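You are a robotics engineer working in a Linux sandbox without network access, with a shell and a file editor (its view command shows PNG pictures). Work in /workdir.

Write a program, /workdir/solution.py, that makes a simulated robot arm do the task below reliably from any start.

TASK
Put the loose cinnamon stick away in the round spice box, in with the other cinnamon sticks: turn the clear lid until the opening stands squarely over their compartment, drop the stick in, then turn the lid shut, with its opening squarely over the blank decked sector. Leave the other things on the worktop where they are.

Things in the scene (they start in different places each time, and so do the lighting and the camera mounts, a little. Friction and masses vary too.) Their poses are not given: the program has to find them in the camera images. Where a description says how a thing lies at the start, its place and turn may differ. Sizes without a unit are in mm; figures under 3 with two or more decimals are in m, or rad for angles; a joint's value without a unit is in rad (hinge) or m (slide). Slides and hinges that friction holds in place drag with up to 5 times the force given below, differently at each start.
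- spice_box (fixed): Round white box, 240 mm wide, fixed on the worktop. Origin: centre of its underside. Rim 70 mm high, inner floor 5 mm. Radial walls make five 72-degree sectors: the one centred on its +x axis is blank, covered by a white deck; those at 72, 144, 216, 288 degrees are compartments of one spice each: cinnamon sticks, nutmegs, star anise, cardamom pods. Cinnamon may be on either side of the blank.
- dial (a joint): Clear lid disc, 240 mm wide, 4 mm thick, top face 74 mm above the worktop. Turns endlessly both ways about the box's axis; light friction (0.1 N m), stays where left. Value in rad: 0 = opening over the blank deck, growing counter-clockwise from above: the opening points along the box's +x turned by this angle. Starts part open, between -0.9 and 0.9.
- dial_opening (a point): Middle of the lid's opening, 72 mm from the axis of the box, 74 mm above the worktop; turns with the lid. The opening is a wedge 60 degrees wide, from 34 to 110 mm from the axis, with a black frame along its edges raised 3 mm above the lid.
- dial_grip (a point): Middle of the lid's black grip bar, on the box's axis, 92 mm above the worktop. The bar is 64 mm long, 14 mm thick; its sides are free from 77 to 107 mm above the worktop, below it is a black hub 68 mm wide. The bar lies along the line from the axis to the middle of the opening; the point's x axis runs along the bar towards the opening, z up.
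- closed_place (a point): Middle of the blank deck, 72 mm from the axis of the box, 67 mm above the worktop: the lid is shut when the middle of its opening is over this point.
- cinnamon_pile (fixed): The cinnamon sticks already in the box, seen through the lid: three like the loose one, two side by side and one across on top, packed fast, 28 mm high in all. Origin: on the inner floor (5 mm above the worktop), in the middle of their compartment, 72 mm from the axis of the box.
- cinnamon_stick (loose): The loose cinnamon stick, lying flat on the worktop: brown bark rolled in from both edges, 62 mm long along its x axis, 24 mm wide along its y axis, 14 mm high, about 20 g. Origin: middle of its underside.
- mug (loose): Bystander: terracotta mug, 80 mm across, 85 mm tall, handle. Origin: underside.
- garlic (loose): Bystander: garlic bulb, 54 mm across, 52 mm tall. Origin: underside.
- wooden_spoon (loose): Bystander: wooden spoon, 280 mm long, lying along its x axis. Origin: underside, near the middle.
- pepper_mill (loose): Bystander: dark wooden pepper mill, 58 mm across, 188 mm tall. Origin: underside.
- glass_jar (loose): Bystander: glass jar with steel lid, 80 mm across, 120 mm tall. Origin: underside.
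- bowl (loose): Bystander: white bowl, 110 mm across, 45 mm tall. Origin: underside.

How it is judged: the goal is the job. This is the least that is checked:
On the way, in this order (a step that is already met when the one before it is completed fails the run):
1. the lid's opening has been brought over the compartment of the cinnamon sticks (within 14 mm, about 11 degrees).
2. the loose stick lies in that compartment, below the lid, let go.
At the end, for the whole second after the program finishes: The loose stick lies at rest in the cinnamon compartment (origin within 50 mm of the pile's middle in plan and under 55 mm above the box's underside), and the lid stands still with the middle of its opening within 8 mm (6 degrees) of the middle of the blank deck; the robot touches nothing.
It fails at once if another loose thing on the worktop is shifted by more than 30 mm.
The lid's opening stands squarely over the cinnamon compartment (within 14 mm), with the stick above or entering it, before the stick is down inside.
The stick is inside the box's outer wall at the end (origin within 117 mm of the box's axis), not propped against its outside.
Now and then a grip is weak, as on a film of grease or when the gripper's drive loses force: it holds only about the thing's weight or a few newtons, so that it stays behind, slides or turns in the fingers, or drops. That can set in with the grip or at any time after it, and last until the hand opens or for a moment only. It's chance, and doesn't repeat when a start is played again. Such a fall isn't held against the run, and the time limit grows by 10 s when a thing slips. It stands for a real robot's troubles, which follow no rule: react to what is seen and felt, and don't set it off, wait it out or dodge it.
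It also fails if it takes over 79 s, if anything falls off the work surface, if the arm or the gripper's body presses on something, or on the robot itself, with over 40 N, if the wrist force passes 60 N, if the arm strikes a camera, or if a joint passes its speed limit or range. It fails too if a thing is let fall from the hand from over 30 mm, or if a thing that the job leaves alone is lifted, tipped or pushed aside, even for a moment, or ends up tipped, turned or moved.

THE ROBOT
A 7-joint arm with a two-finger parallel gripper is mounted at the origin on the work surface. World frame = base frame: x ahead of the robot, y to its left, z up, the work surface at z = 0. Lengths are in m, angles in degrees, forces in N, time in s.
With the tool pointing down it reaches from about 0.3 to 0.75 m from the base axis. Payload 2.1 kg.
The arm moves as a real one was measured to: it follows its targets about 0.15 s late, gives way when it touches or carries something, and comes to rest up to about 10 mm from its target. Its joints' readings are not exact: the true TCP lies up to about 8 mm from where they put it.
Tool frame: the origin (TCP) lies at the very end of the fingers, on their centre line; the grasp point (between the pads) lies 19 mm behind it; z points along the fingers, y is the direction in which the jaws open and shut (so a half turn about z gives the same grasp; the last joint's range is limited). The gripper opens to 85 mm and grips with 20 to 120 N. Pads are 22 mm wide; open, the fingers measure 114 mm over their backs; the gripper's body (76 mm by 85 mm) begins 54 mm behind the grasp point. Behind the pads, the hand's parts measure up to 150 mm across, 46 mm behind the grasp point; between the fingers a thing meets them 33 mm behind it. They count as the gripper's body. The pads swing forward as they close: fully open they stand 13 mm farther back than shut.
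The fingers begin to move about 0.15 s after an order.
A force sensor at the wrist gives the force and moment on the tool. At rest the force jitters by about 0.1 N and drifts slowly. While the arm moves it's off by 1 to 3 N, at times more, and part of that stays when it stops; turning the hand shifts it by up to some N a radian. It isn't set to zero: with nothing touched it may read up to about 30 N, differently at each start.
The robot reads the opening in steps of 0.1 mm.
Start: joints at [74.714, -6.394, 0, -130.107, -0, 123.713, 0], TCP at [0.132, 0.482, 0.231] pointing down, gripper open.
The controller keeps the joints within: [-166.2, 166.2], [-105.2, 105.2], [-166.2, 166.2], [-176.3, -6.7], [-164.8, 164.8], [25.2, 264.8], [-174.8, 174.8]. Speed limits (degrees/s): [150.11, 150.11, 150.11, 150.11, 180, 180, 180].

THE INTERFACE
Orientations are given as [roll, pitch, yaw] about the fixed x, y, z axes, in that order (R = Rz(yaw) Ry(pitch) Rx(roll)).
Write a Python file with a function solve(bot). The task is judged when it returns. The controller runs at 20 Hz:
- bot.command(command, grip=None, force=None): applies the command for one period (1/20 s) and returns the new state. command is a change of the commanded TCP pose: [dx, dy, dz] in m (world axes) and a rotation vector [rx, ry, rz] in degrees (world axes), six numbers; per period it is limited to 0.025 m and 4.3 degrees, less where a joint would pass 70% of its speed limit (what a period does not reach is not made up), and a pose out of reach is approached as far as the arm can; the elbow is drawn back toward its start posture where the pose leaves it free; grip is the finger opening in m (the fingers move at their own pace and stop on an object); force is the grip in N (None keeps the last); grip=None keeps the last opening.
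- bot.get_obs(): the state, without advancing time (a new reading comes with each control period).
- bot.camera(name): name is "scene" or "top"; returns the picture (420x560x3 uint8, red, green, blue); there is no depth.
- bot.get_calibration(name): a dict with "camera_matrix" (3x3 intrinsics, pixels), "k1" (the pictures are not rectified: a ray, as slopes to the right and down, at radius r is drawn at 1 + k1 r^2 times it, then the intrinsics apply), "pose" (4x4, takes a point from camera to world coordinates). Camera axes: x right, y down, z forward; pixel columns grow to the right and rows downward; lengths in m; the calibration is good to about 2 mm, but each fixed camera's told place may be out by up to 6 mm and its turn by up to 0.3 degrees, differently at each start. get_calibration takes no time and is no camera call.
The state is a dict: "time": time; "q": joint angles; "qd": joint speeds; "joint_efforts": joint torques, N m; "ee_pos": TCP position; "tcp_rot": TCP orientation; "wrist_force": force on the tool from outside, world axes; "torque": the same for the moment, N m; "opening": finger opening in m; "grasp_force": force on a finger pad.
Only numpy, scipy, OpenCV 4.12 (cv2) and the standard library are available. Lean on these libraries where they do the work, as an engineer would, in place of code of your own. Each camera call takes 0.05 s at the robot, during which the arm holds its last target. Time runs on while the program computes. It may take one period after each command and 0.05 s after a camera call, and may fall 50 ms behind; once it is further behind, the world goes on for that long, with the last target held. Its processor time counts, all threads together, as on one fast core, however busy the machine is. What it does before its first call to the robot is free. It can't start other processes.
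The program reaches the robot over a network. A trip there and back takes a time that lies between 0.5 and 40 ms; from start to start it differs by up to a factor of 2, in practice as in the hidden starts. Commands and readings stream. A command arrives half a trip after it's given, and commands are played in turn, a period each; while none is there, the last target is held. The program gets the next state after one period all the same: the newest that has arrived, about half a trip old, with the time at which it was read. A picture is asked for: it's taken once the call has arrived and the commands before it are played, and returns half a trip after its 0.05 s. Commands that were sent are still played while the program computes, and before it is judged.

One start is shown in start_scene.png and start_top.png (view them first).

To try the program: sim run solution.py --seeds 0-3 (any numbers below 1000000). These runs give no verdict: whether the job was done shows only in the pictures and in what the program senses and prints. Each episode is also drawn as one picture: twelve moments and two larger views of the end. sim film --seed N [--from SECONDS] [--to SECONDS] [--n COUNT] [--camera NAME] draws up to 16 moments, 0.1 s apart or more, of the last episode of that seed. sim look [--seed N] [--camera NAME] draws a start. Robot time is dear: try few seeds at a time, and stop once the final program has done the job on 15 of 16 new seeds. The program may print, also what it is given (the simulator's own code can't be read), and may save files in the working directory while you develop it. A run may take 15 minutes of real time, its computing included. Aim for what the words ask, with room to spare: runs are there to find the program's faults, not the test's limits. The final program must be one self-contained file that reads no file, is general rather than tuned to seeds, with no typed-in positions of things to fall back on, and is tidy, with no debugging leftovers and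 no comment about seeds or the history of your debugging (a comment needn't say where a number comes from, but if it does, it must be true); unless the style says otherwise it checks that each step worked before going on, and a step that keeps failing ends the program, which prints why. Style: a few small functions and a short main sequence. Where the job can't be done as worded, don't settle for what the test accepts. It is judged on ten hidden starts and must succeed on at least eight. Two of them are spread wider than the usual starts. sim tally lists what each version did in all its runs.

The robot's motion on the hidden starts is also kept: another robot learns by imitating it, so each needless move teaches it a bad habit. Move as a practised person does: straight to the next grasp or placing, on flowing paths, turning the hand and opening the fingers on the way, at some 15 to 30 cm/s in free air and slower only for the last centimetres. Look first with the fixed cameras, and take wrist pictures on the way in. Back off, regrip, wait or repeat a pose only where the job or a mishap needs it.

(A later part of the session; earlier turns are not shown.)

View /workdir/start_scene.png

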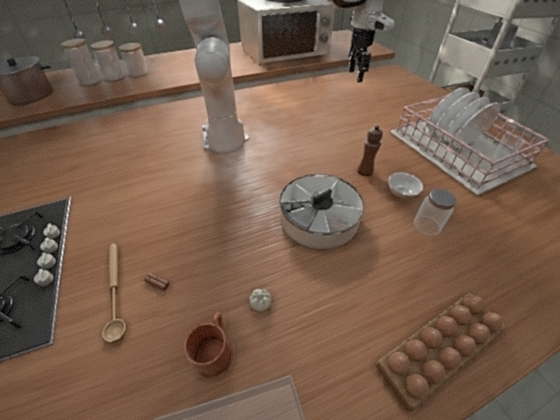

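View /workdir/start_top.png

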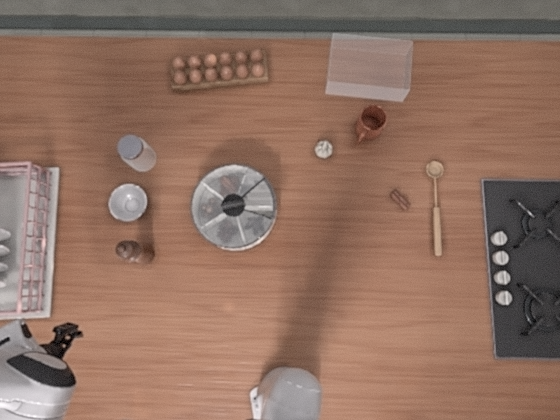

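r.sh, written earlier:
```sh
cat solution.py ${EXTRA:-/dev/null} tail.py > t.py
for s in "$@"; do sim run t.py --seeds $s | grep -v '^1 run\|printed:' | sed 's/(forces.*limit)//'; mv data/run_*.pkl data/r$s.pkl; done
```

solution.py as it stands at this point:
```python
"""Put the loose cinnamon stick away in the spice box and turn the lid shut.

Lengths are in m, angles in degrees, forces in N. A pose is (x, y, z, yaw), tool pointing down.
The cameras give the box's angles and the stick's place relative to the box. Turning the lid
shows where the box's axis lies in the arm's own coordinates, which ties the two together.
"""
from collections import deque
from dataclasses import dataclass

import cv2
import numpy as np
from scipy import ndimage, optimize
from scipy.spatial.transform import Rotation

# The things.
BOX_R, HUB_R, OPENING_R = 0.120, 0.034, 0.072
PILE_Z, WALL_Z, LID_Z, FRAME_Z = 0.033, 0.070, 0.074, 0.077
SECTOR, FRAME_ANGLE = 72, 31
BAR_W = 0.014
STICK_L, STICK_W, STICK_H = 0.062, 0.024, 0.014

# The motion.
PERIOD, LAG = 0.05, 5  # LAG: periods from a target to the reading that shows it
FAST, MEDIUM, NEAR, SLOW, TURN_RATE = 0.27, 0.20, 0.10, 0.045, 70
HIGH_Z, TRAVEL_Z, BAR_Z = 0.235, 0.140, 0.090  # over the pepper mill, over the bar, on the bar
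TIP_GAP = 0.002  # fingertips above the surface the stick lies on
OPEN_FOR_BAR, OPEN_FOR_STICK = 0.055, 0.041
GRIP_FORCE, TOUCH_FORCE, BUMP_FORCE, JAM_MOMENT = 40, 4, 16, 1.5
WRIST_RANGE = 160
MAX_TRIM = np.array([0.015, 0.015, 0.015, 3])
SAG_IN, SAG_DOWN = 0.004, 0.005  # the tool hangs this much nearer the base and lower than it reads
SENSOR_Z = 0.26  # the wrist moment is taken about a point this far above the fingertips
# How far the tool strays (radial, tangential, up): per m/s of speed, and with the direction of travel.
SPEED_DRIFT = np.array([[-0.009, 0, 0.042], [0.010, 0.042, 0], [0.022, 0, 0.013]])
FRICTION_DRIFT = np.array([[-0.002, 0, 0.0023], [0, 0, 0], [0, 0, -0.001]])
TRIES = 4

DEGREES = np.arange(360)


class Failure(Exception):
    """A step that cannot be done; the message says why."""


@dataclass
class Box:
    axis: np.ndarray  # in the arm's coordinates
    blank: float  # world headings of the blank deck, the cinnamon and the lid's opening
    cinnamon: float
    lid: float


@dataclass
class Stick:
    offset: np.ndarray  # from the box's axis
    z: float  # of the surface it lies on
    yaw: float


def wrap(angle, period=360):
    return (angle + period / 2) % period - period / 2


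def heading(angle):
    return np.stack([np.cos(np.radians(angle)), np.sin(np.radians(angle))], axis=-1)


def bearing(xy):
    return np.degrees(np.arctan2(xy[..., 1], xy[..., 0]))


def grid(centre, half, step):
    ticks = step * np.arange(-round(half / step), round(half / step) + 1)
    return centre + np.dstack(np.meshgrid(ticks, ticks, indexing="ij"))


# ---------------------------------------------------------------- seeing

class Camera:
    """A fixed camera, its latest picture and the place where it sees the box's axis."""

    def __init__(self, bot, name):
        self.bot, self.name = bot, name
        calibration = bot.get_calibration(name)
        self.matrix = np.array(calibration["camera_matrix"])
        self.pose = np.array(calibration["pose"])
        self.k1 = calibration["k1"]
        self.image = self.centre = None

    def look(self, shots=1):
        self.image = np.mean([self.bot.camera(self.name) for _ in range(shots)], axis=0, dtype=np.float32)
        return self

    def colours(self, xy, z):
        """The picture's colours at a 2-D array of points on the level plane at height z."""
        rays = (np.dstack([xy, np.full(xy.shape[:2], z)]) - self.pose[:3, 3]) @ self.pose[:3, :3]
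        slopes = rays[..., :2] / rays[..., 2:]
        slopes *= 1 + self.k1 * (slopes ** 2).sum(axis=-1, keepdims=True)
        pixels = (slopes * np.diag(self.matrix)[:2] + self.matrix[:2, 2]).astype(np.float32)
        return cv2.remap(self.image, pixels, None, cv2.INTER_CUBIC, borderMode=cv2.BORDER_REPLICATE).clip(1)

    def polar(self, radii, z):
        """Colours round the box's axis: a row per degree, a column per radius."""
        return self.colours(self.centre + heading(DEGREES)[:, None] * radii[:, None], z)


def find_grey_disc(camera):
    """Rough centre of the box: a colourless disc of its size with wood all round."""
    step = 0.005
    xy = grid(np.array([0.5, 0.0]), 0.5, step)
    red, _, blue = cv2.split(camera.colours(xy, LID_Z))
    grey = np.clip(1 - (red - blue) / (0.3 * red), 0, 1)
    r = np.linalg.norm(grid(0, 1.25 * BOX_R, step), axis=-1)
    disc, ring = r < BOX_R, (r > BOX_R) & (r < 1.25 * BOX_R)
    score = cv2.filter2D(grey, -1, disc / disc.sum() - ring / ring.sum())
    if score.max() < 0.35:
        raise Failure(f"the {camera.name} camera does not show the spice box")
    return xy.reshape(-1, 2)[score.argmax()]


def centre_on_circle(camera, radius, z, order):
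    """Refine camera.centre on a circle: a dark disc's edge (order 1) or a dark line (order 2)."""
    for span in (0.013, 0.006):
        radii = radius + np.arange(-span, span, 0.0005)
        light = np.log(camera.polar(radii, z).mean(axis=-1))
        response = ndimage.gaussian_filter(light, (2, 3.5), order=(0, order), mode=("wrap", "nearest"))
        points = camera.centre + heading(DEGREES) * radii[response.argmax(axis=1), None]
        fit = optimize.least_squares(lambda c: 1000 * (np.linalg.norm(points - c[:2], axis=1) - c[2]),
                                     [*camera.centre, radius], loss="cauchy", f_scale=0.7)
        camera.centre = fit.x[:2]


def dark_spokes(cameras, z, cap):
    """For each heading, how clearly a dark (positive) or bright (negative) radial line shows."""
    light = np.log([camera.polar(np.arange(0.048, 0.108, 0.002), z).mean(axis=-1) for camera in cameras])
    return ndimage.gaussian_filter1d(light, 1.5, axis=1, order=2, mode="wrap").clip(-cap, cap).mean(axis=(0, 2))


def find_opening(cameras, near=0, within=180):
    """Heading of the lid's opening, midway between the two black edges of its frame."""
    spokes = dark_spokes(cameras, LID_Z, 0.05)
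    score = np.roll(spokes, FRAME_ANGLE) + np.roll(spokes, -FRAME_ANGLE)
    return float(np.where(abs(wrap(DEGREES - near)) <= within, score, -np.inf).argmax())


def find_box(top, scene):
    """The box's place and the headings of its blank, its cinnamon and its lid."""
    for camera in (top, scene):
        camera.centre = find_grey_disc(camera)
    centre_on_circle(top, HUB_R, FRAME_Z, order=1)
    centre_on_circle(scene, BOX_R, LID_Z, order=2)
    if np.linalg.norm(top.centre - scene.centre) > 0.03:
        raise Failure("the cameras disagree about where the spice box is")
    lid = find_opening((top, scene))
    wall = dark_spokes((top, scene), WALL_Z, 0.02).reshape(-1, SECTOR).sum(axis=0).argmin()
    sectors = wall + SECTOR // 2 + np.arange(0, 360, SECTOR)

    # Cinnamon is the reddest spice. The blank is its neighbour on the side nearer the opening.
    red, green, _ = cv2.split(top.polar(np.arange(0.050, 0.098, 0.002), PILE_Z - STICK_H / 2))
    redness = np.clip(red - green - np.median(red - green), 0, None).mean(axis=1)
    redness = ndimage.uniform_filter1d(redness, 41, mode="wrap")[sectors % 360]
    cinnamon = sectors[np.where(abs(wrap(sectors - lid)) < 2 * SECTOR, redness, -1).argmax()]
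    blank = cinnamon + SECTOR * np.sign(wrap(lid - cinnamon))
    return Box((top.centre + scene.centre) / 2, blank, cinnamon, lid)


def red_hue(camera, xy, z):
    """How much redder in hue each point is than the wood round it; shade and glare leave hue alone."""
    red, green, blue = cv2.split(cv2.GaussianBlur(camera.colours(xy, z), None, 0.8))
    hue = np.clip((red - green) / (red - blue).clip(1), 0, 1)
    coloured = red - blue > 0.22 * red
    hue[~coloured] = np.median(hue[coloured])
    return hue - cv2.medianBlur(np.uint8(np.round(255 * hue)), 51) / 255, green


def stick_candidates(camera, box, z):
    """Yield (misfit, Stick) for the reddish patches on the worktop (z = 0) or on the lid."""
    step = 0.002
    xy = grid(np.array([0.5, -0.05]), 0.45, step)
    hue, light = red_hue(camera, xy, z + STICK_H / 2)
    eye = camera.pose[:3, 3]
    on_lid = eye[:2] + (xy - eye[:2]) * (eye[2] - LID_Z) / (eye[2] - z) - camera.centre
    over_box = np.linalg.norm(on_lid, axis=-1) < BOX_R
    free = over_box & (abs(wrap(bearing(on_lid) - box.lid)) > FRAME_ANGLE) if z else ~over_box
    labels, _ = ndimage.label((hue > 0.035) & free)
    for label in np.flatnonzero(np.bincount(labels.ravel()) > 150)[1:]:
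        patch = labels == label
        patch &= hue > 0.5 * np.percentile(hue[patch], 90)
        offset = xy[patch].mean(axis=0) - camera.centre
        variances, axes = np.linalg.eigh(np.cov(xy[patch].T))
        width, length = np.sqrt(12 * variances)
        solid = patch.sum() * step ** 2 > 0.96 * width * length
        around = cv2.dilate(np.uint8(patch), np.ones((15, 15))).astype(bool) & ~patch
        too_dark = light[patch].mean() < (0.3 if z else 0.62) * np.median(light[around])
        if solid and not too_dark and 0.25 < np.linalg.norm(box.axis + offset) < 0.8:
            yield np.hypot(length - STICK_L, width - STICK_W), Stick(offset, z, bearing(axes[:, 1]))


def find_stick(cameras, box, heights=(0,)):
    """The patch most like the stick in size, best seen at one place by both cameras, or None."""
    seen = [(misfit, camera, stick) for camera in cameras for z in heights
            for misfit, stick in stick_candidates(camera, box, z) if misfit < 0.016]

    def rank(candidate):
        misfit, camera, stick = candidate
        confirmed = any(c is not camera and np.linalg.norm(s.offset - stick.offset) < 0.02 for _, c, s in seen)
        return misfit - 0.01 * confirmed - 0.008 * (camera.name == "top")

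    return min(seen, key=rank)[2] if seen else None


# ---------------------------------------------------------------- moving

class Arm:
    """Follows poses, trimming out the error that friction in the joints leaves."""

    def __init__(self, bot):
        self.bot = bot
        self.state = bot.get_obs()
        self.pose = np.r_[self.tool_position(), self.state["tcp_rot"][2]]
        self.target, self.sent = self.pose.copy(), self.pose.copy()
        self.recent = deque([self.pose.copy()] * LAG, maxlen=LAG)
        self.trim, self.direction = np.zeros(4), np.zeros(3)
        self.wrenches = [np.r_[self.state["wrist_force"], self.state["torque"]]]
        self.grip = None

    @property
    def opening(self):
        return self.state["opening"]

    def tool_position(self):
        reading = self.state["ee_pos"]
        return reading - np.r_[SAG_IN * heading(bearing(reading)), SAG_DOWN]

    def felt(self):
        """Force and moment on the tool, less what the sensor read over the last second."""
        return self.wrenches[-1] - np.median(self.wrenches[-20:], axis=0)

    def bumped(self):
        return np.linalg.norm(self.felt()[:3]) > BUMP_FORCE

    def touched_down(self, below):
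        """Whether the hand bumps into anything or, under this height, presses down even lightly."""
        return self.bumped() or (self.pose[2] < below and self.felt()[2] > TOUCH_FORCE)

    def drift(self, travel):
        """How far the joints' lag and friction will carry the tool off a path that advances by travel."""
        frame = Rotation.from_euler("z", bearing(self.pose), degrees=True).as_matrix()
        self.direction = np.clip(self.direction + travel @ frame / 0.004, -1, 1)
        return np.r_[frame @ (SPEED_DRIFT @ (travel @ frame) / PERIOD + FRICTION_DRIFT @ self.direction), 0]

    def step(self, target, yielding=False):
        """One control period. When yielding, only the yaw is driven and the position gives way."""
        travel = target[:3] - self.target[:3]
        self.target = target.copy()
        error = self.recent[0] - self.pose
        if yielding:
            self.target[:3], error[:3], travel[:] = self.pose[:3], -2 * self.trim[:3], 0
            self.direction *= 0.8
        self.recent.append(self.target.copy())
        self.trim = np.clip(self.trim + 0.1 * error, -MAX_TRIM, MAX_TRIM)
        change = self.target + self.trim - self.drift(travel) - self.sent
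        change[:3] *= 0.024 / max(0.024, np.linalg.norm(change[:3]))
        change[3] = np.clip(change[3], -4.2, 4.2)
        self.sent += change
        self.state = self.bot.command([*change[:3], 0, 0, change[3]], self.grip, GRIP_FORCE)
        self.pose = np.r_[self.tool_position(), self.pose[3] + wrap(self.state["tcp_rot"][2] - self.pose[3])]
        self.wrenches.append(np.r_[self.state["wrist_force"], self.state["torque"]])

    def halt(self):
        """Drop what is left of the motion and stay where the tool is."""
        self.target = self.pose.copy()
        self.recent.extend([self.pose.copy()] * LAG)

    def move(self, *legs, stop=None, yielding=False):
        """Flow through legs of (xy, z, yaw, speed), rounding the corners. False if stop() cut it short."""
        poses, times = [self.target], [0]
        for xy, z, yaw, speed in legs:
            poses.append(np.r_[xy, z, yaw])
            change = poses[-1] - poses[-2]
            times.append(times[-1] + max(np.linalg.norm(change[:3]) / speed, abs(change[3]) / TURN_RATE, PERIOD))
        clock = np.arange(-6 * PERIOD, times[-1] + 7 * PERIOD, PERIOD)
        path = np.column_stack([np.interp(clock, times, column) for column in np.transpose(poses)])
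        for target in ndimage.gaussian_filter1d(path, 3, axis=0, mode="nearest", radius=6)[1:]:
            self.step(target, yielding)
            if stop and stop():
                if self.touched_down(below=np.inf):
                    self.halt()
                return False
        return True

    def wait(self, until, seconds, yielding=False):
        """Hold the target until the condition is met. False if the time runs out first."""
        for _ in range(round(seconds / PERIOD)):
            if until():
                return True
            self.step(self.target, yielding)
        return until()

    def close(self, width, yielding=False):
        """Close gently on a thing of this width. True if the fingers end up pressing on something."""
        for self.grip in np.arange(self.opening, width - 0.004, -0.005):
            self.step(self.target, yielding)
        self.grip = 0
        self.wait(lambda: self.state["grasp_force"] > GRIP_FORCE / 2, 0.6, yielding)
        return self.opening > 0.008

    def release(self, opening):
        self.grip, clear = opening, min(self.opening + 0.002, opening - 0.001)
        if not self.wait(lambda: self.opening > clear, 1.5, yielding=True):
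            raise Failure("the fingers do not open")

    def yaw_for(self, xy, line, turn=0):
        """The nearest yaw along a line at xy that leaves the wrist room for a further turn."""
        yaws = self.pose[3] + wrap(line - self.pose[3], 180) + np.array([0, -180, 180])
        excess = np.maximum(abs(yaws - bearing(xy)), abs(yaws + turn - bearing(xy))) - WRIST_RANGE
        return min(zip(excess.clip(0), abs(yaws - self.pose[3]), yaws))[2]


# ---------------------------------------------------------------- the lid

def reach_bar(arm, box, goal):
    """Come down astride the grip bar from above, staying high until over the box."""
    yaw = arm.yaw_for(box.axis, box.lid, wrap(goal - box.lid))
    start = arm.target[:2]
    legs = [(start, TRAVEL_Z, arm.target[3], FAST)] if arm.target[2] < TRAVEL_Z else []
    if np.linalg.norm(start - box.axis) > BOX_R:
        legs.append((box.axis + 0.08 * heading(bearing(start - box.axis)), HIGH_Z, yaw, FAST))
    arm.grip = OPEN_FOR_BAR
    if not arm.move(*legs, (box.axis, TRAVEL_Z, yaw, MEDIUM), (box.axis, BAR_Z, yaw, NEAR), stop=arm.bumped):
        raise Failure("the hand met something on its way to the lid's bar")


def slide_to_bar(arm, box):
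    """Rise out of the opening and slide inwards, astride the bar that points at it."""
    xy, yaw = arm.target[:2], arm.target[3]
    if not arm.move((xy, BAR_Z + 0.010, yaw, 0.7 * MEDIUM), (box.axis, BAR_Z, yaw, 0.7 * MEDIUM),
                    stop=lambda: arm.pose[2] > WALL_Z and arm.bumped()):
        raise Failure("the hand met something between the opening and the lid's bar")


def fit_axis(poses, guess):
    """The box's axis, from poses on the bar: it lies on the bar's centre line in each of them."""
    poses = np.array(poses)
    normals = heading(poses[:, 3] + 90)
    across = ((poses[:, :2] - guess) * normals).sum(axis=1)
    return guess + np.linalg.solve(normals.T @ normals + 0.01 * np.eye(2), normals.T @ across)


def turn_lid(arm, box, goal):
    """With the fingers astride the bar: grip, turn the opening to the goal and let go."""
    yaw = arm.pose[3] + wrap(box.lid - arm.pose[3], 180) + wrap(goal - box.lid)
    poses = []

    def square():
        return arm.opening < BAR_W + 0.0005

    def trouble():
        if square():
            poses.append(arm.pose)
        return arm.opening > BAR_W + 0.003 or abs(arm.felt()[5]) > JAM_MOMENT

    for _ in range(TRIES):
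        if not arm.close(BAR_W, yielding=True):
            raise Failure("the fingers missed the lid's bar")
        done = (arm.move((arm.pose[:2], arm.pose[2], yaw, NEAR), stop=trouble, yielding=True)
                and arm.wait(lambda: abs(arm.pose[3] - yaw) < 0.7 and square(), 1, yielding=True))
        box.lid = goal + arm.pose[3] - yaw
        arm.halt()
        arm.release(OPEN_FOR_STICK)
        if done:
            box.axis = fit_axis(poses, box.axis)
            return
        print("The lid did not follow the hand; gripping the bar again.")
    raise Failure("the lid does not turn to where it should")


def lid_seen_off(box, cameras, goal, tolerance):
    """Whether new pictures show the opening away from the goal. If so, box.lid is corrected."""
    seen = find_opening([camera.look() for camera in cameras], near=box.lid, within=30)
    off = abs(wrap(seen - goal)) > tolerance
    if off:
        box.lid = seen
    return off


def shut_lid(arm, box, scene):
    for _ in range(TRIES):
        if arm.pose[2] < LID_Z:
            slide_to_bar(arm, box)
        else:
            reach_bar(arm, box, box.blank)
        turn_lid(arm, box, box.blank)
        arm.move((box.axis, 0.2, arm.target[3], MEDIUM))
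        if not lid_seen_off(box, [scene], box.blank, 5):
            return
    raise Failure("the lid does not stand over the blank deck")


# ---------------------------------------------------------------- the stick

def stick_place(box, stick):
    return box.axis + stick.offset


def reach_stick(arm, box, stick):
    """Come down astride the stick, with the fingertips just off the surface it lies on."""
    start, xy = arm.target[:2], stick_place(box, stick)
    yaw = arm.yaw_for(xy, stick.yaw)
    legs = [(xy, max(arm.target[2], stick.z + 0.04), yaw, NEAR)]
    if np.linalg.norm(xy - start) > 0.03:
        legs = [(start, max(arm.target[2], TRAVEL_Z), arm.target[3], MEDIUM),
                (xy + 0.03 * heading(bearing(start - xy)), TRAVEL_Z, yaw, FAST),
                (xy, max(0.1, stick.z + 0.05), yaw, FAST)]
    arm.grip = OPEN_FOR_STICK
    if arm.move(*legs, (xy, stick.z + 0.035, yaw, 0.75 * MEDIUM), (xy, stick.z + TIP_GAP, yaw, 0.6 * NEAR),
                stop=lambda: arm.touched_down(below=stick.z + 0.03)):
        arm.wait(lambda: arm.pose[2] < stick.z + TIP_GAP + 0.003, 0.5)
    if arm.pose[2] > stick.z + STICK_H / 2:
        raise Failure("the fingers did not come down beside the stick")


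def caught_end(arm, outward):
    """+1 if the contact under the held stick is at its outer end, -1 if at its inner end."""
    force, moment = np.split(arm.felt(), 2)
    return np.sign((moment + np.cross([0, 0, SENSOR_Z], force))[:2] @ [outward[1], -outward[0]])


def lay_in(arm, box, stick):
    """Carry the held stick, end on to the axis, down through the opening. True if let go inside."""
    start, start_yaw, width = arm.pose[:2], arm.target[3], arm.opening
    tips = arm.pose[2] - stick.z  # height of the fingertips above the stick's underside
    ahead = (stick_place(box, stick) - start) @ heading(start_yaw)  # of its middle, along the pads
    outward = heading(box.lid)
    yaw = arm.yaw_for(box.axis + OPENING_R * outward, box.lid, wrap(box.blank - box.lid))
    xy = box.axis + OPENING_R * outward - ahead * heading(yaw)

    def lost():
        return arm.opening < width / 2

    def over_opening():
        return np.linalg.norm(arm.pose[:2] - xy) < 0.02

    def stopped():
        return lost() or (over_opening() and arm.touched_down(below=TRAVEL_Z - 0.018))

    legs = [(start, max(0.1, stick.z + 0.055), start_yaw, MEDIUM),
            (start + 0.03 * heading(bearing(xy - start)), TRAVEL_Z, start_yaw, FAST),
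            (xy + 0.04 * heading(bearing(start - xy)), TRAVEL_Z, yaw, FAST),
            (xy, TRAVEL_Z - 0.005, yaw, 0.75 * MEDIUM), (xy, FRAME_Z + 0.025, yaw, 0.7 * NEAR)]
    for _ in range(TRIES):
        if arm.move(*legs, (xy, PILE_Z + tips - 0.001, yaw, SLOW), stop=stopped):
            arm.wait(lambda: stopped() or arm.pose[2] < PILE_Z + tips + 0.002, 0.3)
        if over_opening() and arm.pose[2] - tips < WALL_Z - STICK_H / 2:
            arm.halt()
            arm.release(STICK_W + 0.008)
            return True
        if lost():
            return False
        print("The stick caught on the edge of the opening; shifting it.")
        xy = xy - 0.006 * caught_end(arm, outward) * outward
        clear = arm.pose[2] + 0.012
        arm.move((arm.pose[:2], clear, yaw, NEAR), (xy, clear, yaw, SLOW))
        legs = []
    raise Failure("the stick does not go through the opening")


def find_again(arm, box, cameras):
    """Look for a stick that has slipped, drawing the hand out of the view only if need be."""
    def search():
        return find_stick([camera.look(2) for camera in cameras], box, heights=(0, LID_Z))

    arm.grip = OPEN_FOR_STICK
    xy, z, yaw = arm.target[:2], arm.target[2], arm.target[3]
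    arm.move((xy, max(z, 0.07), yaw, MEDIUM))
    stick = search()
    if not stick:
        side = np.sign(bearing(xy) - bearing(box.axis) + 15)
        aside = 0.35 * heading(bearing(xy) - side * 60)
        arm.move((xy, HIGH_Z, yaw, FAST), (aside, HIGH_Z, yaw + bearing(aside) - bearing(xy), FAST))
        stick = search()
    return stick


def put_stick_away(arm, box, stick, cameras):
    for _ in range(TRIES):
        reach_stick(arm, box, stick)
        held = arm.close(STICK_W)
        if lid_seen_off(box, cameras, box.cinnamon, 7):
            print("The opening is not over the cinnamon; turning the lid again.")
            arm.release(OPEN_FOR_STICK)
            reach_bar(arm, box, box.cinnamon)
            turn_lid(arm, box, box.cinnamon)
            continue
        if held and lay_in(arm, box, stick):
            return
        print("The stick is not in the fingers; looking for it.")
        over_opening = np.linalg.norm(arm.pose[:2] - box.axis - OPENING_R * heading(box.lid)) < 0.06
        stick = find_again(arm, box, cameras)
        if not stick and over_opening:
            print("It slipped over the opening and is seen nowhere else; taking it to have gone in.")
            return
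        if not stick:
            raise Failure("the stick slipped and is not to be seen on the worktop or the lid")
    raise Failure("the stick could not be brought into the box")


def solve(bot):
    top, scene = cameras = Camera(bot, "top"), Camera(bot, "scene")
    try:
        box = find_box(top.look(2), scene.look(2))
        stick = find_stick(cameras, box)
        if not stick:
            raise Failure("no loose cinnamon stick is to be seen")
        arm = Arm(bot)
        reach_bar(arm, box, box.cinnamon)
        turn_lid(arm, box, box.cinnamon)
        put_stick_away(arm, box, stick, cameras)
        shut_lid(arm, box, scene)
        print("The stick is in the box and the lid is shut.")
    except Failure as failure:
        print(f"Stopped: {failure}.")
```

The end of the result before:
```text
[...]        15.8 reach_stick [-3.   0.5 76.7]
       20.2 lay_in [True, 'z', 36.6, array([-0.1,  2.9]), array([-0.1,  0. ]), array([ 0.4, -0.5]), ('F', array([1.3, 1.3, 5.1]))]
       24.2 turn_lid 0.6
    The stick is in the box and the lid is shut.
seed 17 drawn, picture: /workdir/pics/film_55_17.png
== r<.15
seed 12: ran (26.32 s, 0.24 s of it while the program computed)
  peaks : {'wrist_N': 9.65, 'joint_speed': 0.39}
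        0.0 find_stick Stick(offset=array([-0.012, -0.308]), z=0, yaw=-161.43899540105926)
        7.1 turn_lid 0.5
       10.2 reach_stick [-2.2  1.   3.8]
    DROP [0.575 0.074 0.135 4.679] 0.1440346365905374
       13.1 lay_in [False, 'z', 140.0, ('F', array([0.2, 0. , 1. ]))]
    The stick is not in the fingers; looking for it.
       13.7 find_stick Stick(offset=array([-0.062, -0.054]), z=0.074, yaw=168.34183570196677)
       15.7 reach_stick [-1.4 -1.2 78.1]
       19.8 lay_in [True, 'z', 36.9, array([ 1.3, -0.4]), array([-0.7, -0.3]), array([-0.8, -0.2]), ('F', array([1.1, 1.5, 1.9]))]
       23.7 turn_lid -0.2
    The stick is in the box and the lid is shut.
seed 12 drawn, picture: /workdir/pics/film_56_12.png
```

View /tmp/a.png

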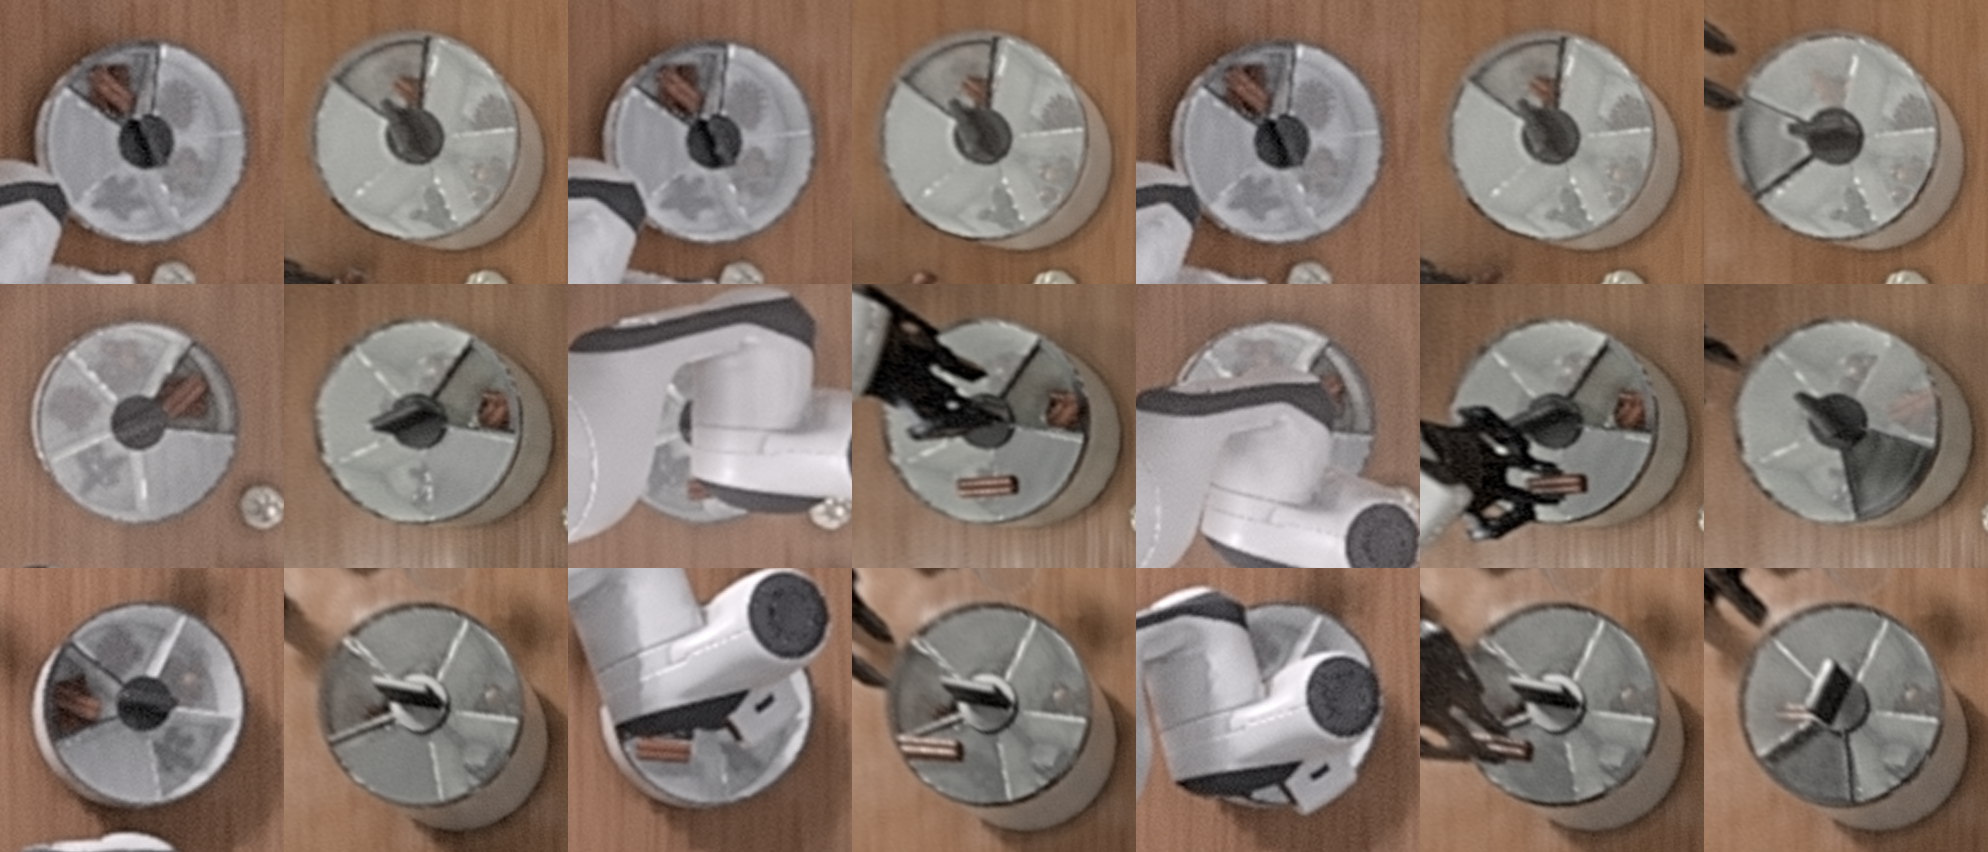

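```bash
cd /workdir; sed -i 's/        if lid_seen_off(box, cameras, box.cinnamon, 7):/        if stick.z == 0 and lid_seen_off(box, cameras, box.cinnamon, 7):  # the hand is off the box/' solution.py; sed -n '1,40p;205,520p' solution.py; bash r.sh 100 101 102 103 104 105 | grep -v 'find_stick\|fit_axis\|drawn'
```

```text
"""Put the loose cinnamon stick away in the spice box and turn the lid shut.

Lengths are in m, angles in degrees, forces in N. A pose is (x, y, z, yaw), tool pointing down.
The cameras give the box's angles and the stick's place relative to the box. Turning the lid
shows where the box's axis lies in the arm's own coordinates, which ties the two together.
"""
from collections import deque
from dataclasses import dataclass

import cv2
import numpy as np
from scipy import ndimage, optimize
from scipy.spatial.transform import Rotation

# The things.
BOX_R, HUB_R, OPENING_R = 0.120, 0.034, 0.072
PILE_Z, WALL_Z, LID_Z, FRAME_Z = 0.033, 0.070, 0.074, 0.077
SECTOR, FRAME_ANGLE = 72, 31
BAR_W = 0.014
STICK_L, STICK_W, STICK_H = 0.062, 0.024, 0.014

# The motion.
PERIOD, LAG = 0.05, 5  # LAG: periods from a target to the reading that shows it
FAST, MEDIUM, NEAR, SLOW, TURN_RATE = 0.27, 0.20, 0.10, 0.045, 70
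HIGH_Z, TRAVEL_Z, BAR_Z = 0.235, 0.140, 0.090  # over the pepper mill, over the bar, on the bar
TIP_GAP = 0.002  # fingertips above the surface the stick lies on
OPEN_FOR_BAR, OPEN_FOR_STICK = 0.055, 0.041
GRIP_FORCE, TOUCH_FORCE, BUMP_FORCE, JAM_MOMENT = 40, 4, 16, 1.5
WRIST_RANGE = 160
MAX_TRIM = np.array([0.015, 0.015, 0.015, 3])
SAG_IN, SAG_DOWN = 0.004, 0.005  # the tool hangs this much nearer the base and lower than it reads
SENSOR_Z = 0.26  # the wrist moment is taken about a point this far above the fingertips
# How far the tool strays (radial, tangential, up): per m/s of speed, and with the direction of travel.
SPEED_DRIFT = np.array([[-0.009, 0, 0.042], [0.010, 0.042, 0], [0.022, 0, 0.013]])
FRICTION_DRIFT = np.array([[-0.002, 0, 0.0023], [0, 0, 0], [0, 0, -0.001]])
TRIES = 4

DEGREES = np.arange(360)


        misfit, camera, stick = candidate
        confirmed = any(c is not camera and np.linalg.norm(s.offset - stick.offset) < 0.02 for _, c, s in seen)
        return misfit - 0.01 * confirmed - 0.008 * (camera.name == "top")

    return min(seen, key=rank)[2] if seen else None


# ---------------------------------------------------------------- moving

class Arm:
    """Follows poses, trimming out the error that friction in the joints leaves."""

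    def __init__(self, bot):
        self.bot = bot
        self.state = bot.get_obs()
        self.pose = np.r_[self.tool_position(), self.state["tcp_rot"][2]]
        self.target, self.sent = self.pose.copy(), self.pose.copy()
        self.recent = deque([self.pose.copy()] * LAG, maxlen=LAG)
        self.trim, self.direction = np.zeros(4), np.zeros(3)
        self.wrenches = [np.r_[self.state["wrist_force"], self.state["torque"]]]
        self.grip = None

    @property
    def opening(self):
        return self.state["opening"]

    def tool_position(self):
        reading = self.state["ee_pos"]
        return reading - np.r_[SAG_IN * heading(bearing(reading)), SAG_DOWN]

    def felt(self):
        """Force and moment on the tool, less what the sensor read over the last second."""
        return self.wrenches[-1] - np.median(self.wrenches[-20:], axis=0)

    def bumped(self):
        return np.linalg.norm(self.felt()[:3]) > BUMP_FORCE

    def touched_down(self, below):
        """Whether the hand bumps into anything or, under this height, presses down even lightly."""
        return self.bumped() or (self.pose[2] < below and self.felt()[2] > TOUCH_FORCE)

    def drift(self, travel):
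        """How far the joints' lag and friction will carry the tool off a path that advances by travel."""
        frame = Rotation.from_euler("z", bearing(self.pose), degrees=True).as_matrix()
        self.direction = np.clip(self.direction + travel @ frame / 0.004, -1, 1)
        return np.r_[frame @ (SPEED_DRIFT @ (travel @ frame) / PERIOD + FRICTION_DRIFT @ self.direction), 0]

    def step(self, target, yielding=False):
        """One control period. When yielding, only the yaw is driven and the position gives way."""
        travel = target[:3] - self.target[:3]
        self.target = target.copy()
        error = self.recent[0] - self.pose
        if yielding:
            self.target[:3], error[:3], travel[:] = self.pose[:3], -2 * self.trim[:3], 0
            self.direction *= 0.8
        self.recent.append(self.target.copy())
        self.trim = np.clip(self.trim + 0.1 * error, -MAX_TRIM, MAX_TRIM)
        change = self.target + self.trim - self.drift(travel) - self.sent
        change[:3] *= 0.024 / max(0.024, np.linalg.norm(change[:3]))
        change[3] = np.clip(change[3], -4.2, 4.2)
        self.sent += change
        self.state = self.bot.command([*change[:3], 0, 0, change[3]], self.grip, GRIP_FORCE)
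        self.pose = np.r_[self.tool_position(), self.pose[3] + wrap(self.state["tcp_rot"][2] - self.pose[3])]
        self.wrenches.append(np.r_[self.state["wrist_force"], self.state["torque"]])

    def halt(self):
        """Drop what is left of the motion and stay where the tool is."""
        self.target = self.pose.copy()
        self.recent.extend([self.pose.copy()] * LAG)

    def move(self, *legs, stop=None, yielding=False):
        """Flow through legs of (xy, z, yaw, speed), rounding the corners. False if stop() cut it short."""
        poses, times = [self.target], [0]
        for xy, z, yaw, speed in legs:
            poses.append(np.r_[xy, z, yaw])
            change = poses[-1] - poses[-2]
            times.append(times[-1] + max(np.linalg.norm(change[:3]) / speed, abs(change[3]) / TURN_RATE, PERIOD))
        clock = np.arange(-6 * PERIOD, times[-1] + 7 * PERIOD, PERIOD)
        path = np.column_stack([np.interp(clock, times, column) for column in np.transpose(poses)])
        for target in ndimage.gaussian_filter1d(path, 3, axis=0, mode="nearest", radius=6)[1:]:
            self.step(target, yielding)
            if stop and stop():
                if self.touched_down(below=np.inf):
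                    self.halt()
                return False
        return True

    def wait(self, until, seconds, yielding=False):
        """Hold the target until the condition is met. False if the time runs out first."""
        for _ in range(round(seconds / PERIOD)):
            if until():
                return True
            self.step(self.target, yielding)
        return until()

    def close(self, width, yielding=False):
        """Close gently on a thing of this width. True if the fingers end up pressing on something."""
        for self.grip in np.arange(self.opening, width - 0.004, -0.005):
            self.step(self.target, yielding)
        self.grip = 0
        self.wait(lambda: self.state["grasp_force"] > GRIP_FORCE / 2, 0.6, yielding)
        return self.opening > 0.008

    def release(self, opening):
        self.grip, clear = opening, min(self.opening + 0.002, opening - 0.001)
        if not self.wait(lambda: self.opening > clear, 1.5, yielding=True):
            raise Failure("the fingers do not open")

    def yaw_for(self, xy, line, turn=0):
        """The nearest yaw along a line at xy that leaves the wrist room for a further turn."""
        yaws = self.pose[3] + wrap(line - self.pose[3], 180) + np.array([0, -180, 180])
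        excess = np.maximum(abs(yaws - bearing(xy)), abs(yaws + turn - bearing(xy))) - WRIST_RANGE
        return min(zip(excess.clip(0), abs(yaws - self.pose[3]), yaws))[2]


# ---------------------------------------------------------------- the lid

def reach_bar(arm, box, goal):
    """Come down astride the grip bar from above, staying high until over the box."""
    yaw = arm.yaw_for(box.axis, box.lid, wrap(goal - box.lid))
    start = arm.target[:2]
    legs = [(start, TRAVEL_Z, arm.target[3], FAST)] if arm.target[2] < TRAVEL_Z else []
    if np.linalg.norm(start - box.axis) > BOX_R:
        legs.append((box.axis + 0.08 * heading(bearing(start - box.axis)), HIGH_Z, yaw, FAST))
    arm.grip = OPEN_FOR_BAR
    if not arm.move(*legs, (box.axis, TRAVEL_Z, yaw, MEDIUM), (box.axis, BAR_Z, yaw, NEAR), stop=arm.bumped):
        raise Failure("the hand met something on its way to the lid's bar")


def slide_to_bar(arm, box):
    """Rise out of the opening and slide inwards, astride the bar that points at it."""
    xy, yaw = arm.target[:2], arm.target[3]
    if not arm.move((xy, BAR_Z + 0.010, yaw, 0.7 * MEDIUM), (box.axis, BAR_Z, yaw, 0.7 * MEDIUM),
                    stop=lambda: arm.pose[2] > WALL_Z and arm.bumped()):
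        raise Failure("the hand met something between the opening and the lid's bar")


def fit_axis(poses, guess):
    """The box's axis, from poses on the bar: it lies on the bar's centre line in each of them."""
    poses = np.array(poses)
    normals = heading(poses[:, 3] + 90)
    across = ((poses[:, :2] - guess) * normals).sum(axis=1)
    return guess + np.linalg.solve(normals.T @ normals + 0.01 * np.eye(2), normals.T @ across)


def turn_lid(arm, box, goal):
    """With the fingers astride the bar: grip, turn the opening to the goal and let go."""
    yaw = arm.pose[3] + wrap(box.lid - arm.pose[3], 180) + wrap(goal - box.lid)
    poses = []

    def square():
        return arm.opening < BAR_W + 0.0005

    def trouble():
        if square():
            poses.append(arm.pose)
        return arm.opening > BAR_W + 0.003 or abs(arm.felt()[5]) > JAM_MOMENT

    for _ in range(TRIES):
        if not arm.close(BAR_W, yielding=True):
            raise Failure("the fingers missed the lid's bar")
        done = (arm.move((arm.pose[:2], arm.pose[2], yaw, NEAR), stop=trouble, yielding=True)
                and arm.wait(lambda: abs(arm.pose[3] - yaw) < 0.7 and square(), 1, yielding=True))
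        box.lid = goal + arm.pose[3] - yaw
        arm.halt()
        arm.release(OPEN_FOR_STICK)
        if done:
            box.axis = fit_axis(poses, box.axis)
            return
        print("The lid did not follow the hand; gripping the bar again.")
    raise Failure("the lid does not turn to where it should")


def lid_seen_off(box, cameras, goal, tolerance):
    """Whether new pictures show the opening away from the goal. If so, box.lid is corrected."""
    seen = find_opening([camera.look() for camera in cameras], near=box.lid, within=30)
    off = abs(wrap(seen - goal)) > tolerance
    if off:
        box.lid = seen
    return off


def shut_lid(arm, box, scene):
    for _ in range(TRIES):
        if arm.pose[2] < LID_Z:
            slide_to_bar(arm, box)
        else:
            reach_bar(arm, box, box.blank)
        turn_lid(arm, box, box.blank)
        arm.move((box.axis, 0.2, arm.target[3], MEDIUM))
        if not lid_seen_off(box, [scene], box.blank, 5):
            return
    raise Failure("the lid does not stand over the blank deck")


# ---------------------------------------------------------------- the stick

def stick_place(box, stick):
    return box.axis + stick.offset


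def reach_stick(arm, box, stick):
    """Come down astride the stick, with the fingertips just off the surface it lies on."""
    start, xy = arm.target[:2], stick_place(box, stick)
    yaw = arm.yaw_for(xy, stick.yaw)
    legs = [(xy, max(arm.target[2], stick.z + 0.04), yaw, NEAR)]
    if np.linalg.norm(xy - start) > 0.03:
        legs = [(start, max(arm.target[2], TRAVEL_Z), arm.target[3], MEDIUM),
                (xy + 0.03 * heading(bearing(start - xy)), TRAVEL_Z, yaw, FAST),
                (xy, max(0.1, stick.z + 0.05), yaw, FAST)]
    arm.grip = OPEN_FOR_STICK
    if arm.move(*legs, (xy, stick.z + 0.035, yaw, 0.75 * MEDIUM), (xy, stick.z + TIP_GAP, yaw, 0.6 * NEAR),
                stop=lambda: arm.touched_down(below=stick.z + 0.03)):
        arm.wait(lambda: arm.pose[2] < stick.z + TIP_GAP + 0.003, 0.5)
    if arm.pose[2] > stick.z + STICK_H / 2:
        raise Failure("the fingers did not come down beside the stick")


def caught_end(arm, outward):
    """+1 if the contact under the held stick is at its outer end, -1 if at its inner end."""
    force, moment = np.split(arm.felt(), 2)
    return np.sign((moment + np.cross([0, 0, SENSOR_Z], force))[:2] @ [outward[1], -outward[0]])


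def lay_in(arm, box, stick):
    """Carry the held stick, end on to the axis, down through the opening. True if let go inside."""
    start, start_yaw, width = arm.pose[:2], arm.target[3], arm.opening
    tips = arm.pose[2] - stick.z  # height of the fingertips above the stick's underside
    ahead = (stick_place(box, stick) - start) @ heading(start_yaw)  # of its middle, along the pads
    outward = heading(box.lid)
    yaw = arm.yaw_for(box.axis + OPENING_R * outward, box.lid, wrap(box.blank - box.lid))
    xy = box.axis + OPENING_R * outward - ahead * heading(yaw)

    def lost():
        return arm.opening < width / 2

    def over_opening():
        return np.linalg.norm(arm.pose[:2] - xy) < 0.02

    def stopped():
        return lost() or (over_opening() and arm.touched_down(below=TRAVEL_Z - 0.018))

    legs = [(start, max(0.1, stick.z + 0.055), start_yaw, MEDIUM),
            (start + 0.03 * heading(bearing(xy - start)), TRAVEL_Z, start_yaw, FAST),
            (xy + 0.04 * heading(bearing(start - xy)), TRAVEL_Z, yaw, FAST),
            (xy, TRAVEL_Z - 0.005, yaw, 0.75 * MEDIUM), (xy, FRAME_Z + 0.025, yaw, 0.7 * NEAR)]
    for _ in range(TRIES):
        if arm.move(*legs, (xy, PILE_Z + tips - 0.001, yaw, SLOW), stop=stopped):
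            arm.wait(lambda: stopped() or arm.pose[2] < PILE_Z + tips + 0.002, 0.3)
        if over_opening() and arm.pose[2] - tips < WALL_Z - STICK_H / 2:
            arm.halt()
            arm.release(STICK_W + 0.008)
            return True
        if lost():
            return False
        print("The stick caught on the edge of the opening; shifting it.")
        xy = xy - 0.006 * caught_end(arm, outward) * outward
        clear = arm.pose[2] + 0.012
        arm.move((arm.pose[:2], clear, yaw, NEAR), (xy, clear, yaw, SLOW))
        legs = []
    raise Failure("the stick does not go through the opening")


def find_again(arm, box, cameras):
    """Look for a stick that has slipped, drawing the hand out of the view only if need be."""
    def search():
        return find_stick([camera.look(2) for camera in cameras], box, heights=(0, LID_Z))

    arm.grip = OPEN_FOR_STICK
    xy, z, yaw = arm.target[:2], arm.target[2], arm.target[3]
    arm.move((xy, max(z, 0.07), yaw, MEDIUM))
    stick = search()
    if not stick:
        side = np.sign(bearing(xy) - bearing(box.axis) + 15)
        aside = 0.35 * heading(bearing(xy) - side * 60)
        arm.move((xy, HIGH_Z, yaw, FAST), (aside, HIGH_Z, yaw + bearing(aside) - bearing(xy), FAST))
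        stick = search()
    return stick


def put_stick_away(arm, box, stick, cameras):
    for _ in range(TRIES):
        reach_stick(arm, box, stick)
        held = arm.close(STICK_W)
        if stick.z == 0 and lid_seen_off(box, cameras, box.cinnamon, 7):  # the hand is off the box
            print("The opening is not over the cinnamon; turning the lid again.")
            arm.release(OPEN_FOR_STICK)
            reach_bar(arm, box, box.cinnamon)
            turn_lid(arm, box, box.cinnamon)
            continue
        if held and lay_in(arm, box, stick):
            return
        print("The stick is not in the fingers; looking for it.")
        over_opening = np.linalg.norm(arm.pose[:2] - box.axis - OPENING_R * heading(box.lid)) < 0.06
        stick = find_again(arm, box, cameras)
        if not stick and over_opening:
            print("It slipped over the opening and is seen nowhere else; taking it to have gone in.")
            return
        if not stick:
            raise Failure("the stick slipped and is not to be seen on the worktop or the lid")
    raise Failure("the stick could not be brought into the box")


def solve(bot):
    top, scene = cameras = Camera(bot, "top"), Camera(bot, "scene")
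    try:
        box = find_box(top.look(2), scene.look(2))
        stick = find_stick(cameras, box)
        if not stick:
            raise Failure("no loose cinnamon stick is to be seen")
        arm = Arm(bot)
        reach_bar(arm, box, box.cinnamon)
        turn_lid(arm, box, box.cinnamon)
        put_stick_away(arm, box, stick, cameras)
        shut_lid(arm, box, scene)
        print("The stick is in the box and the lid is shut.")
seed 100: ran (22.52 s, 0.15 s of it while the program computed)
  peaks : {'wrist_N': 11.44, 'joint_speed': 0.4}
        0.0 find_opening 245.0
        0.0 find_box Box(axis=array([0.489, 0.213]), blank=195.0, cinnamon=267, lid=245.0)
        5.6 turn_lid -0.2
        9.8 reach_stick [-0.3  3.   3.4]
       10.2 find_opening 268.0
       15.9 lay_in [True, 'z', 33.6, array([-0.9,  3. ]), array([-0.4,  1. ]), array([ 0.1, -0.1]), ('F', array([1. , 1.3, 1.2]))]
       19.9 turn_lid 0.2
       21.1 find_opening 195.0
    The stick is in the box and the lid is shut.
seed 101: ran (24.0 s, 0.05 s of it while the program computed)
  peaks : {'wrist_N': 10.53, 'joint_speed': 0.41}
        0.0 find_opening 19.0
        0.0 find_box Box(axis=array([0.507, 0.212]), blank=33.0, cinnamon=105, lid=19.0)
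        6.4 turn_lid -0.2
       10.7 reach_stick [-0.5  3.3  3.8]
       11.2 find_opening 105.0
       17.4 lay_in [True, 'z', 35.7, array([-1.4, -1.8]), array([-1. ,  0.4]), array([-0.7, -0.2]), ('F', array([2. , 1.9, 3.8]))]
       21.4 turn_lid 0.3
       22.6 find_opening 33.0
    The stick is in the box and the lid is shut.
seed 102: ran (22.56 s, 0.08 s of it while the program computed)
  peaks : {'wrist_N': 8.17, 'joint_speed': 0.4}
        0.0 find_opening 251.0
        0.0 find_box Box(axis=array([0.586, 0.054]), blank=287.0, cinnamon=359, lid=251.0)
        7.8 turn_lid -0.3
       10.9 reach_stick [-1.3  1.1  4. ]
       11.4 find_opening 359.0
       16.0 lay_in [True, 'z', 41.6, array([ 0.1, -1.6]), array([-2.8, -1.2]), array([-1.6, -0.9]), ('F', array([ 5. ,  0.9, 17.5]))]
       20.0 turn_lid 0.2
       21.2 find_opening 287.0
    The stick is in the box and the lid is shut.
seed 103: ran (24.49 s, 0.2 s of it while the program computed)
  peaks : {'wrist_N': 8.25, 'joint_speed': 0.41}
        0.0 find_opening 82.0
        0.0 find_box Box(axis=array([0.468, 0.086]), blank=130.0, cinnamon=58, lid=82.0)
        5.8 turn_lid 0.7
        8.6 reach_stick [-1.2  0.7  3.5]
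        9.1 find_opening 58.0
       10.0 lay_in [False, 'z', 34.0]
    The stick is not in the fingers; looking for it.
       12.6 reach_stick [-0.7 -0.2  3.6]
       13.1 find_opening 58.0
       17.9 lay_in [True, 'z', 36.2, array([ 0.3, -0.4]), array([-0.3,  0.3]), array([-0.1, -0.1]), ('F', array([0.9, 1.4, 3.8]))]
       21.9 turn_lid -0.3
       23.1 find_opening 130.0
    The stick is in the box and the lid is shut.
seed 104: ran (23.42 s, 0.07 s of it while the program computed)
  peaks : {'wrist_N': 9.88, 'joint_speed': 0.39}
        0.0 find_opening 201.0
        0.0 find_box Box(axis=array([0.698, 0.12 ]), blank=225.0, cinnamon=153, lid=201.0)
        6.7 turn_lid 0.6
       10.6 reach_stick [-0.9  1.9  4.4]
       11.1 find_opening 152.0
       16.8 lay_in [True, 'z', 35.0, array([-5.5,  0.9]), array([-0.4,  2.2]), array([0. , 0.5]), ('F', array([1.9, 1. , 1.2]))]
       20.8 turn_lid 0.1
       22.0 find_opening 226.0
    The stick is in the box and the lid is shut.
seed 105: ran (22.98 s, 0.06 s of it while the program computed)
  peaks : {'wrist_N': 10.38, 'joint_speed': 0.4}
        0.0 find_opening 13.0
        0.0 find_box Box(axis=array([0.478, 0.32 ]), blank=363.0, cinnamon=291, lid=13.0)
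        5.9 turn_lid -0.0
       10.2 reach_stick [-1.5  2.9  4.7]
       10.7 find_opening 291.0
       16.4 lay_in [True, 'z', 36.9, array([1.8, 5.6]), array([0.9, 0.3]), array([0.6, 0. ]), ('F', array([0.5, 1.3, 0.8]))]
       20.4 turn_lid -0.1
       21.6 find_opening 4.0
    The stick is in the box and the lid is shut.
```

```bash
cd /workdir; python3 - <<'E'
import pickle,numpy as np
np.set_printoptions(precision=3,suppress=True)
for s,a in((102,359),(15,268),(1,234),(6,243),(17,24)):
    log,_=pickle.load(open(f'data/r{s}.pkl','rb'));o=np.array([np.cos(np.radians(a)),np.sin(np.radians(a))]);t=np.array([-o[1],o[0]])
    for l in log:
        if .03<l[2][2]<.05 and l[4][2]>3 and l[5]['time']>13:
            F,M=l[4][:3],l[4][3:]+np.cross([0,0,.26],l[4][:3])
            print(s,round(l[5]['time'],2),'z',round(l[2][2]*1e3,1),'F r,t,z',np.array([F[:2]@o,F[:2]@t,F[2]]),'contact r,t',(np.array([-M[:2]@t,M[:2]@o])/F[2]*1e3).round(),round(l[5]['opening']*1e3,1),round(l[5]['grasp_force']))
E
cp $(ls -t pics/film_*_105.png|head -1) /tmp/b.png
```

View /tmp/b.png

```text
102 15.82 z 41.4 F r,t,z [-4.995 -0.378 17.548] contact r,t [-10.  -2.] 22.3 45
102 15.93 z 41.5 F r,t,z [-1.537 -0.016  7.234] contact r,t [-11.  -3.] 22.3 44
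15 14.37 z 36.1 F r,t,z [-1.595 -6.819  5.381] contact r,t [-20.   7.] 31.1 3
15 14.42 z 35.6 F r,t,z [ 4.893 -3.333  7.966] contact r,t [15. 52.] 33.9 5
1 19.74 z 39.7 F r,t,z [ 1.081 -1.106  8.092] contact r,t [ 20. -19.] 12.9 43
1 19.79 z 39.9 F r,t,z [ 0.873 -0.969  6.15 ] contact r,t [ 27. -20.] 12.9 43
1 19.84 z 39.9 F r,t,z [ 0.79  -0.961  6.137] contact r,t [ 27. -15.] 12.9 43
1 19.89 z 39.9 F r,t,z [ 1.389 -0.398  5.986] contact r,t [39. -9.] 12.9 43
6 20.21 z 36.1 F r,t,z [ 1.595 -1.949  8.298] contact r,t [-10.  -0.] 22.7 40
17 19.92 z 36.9 F r,t,z [-1.299  0.38   5.064] contact r,t [-17.  -5.] 22.7 41
17 19.97 z 37.0 F r,t,z [-0.599  0.558  3.05 ] contact r,t [-23.  -4.] 22.7 40
```

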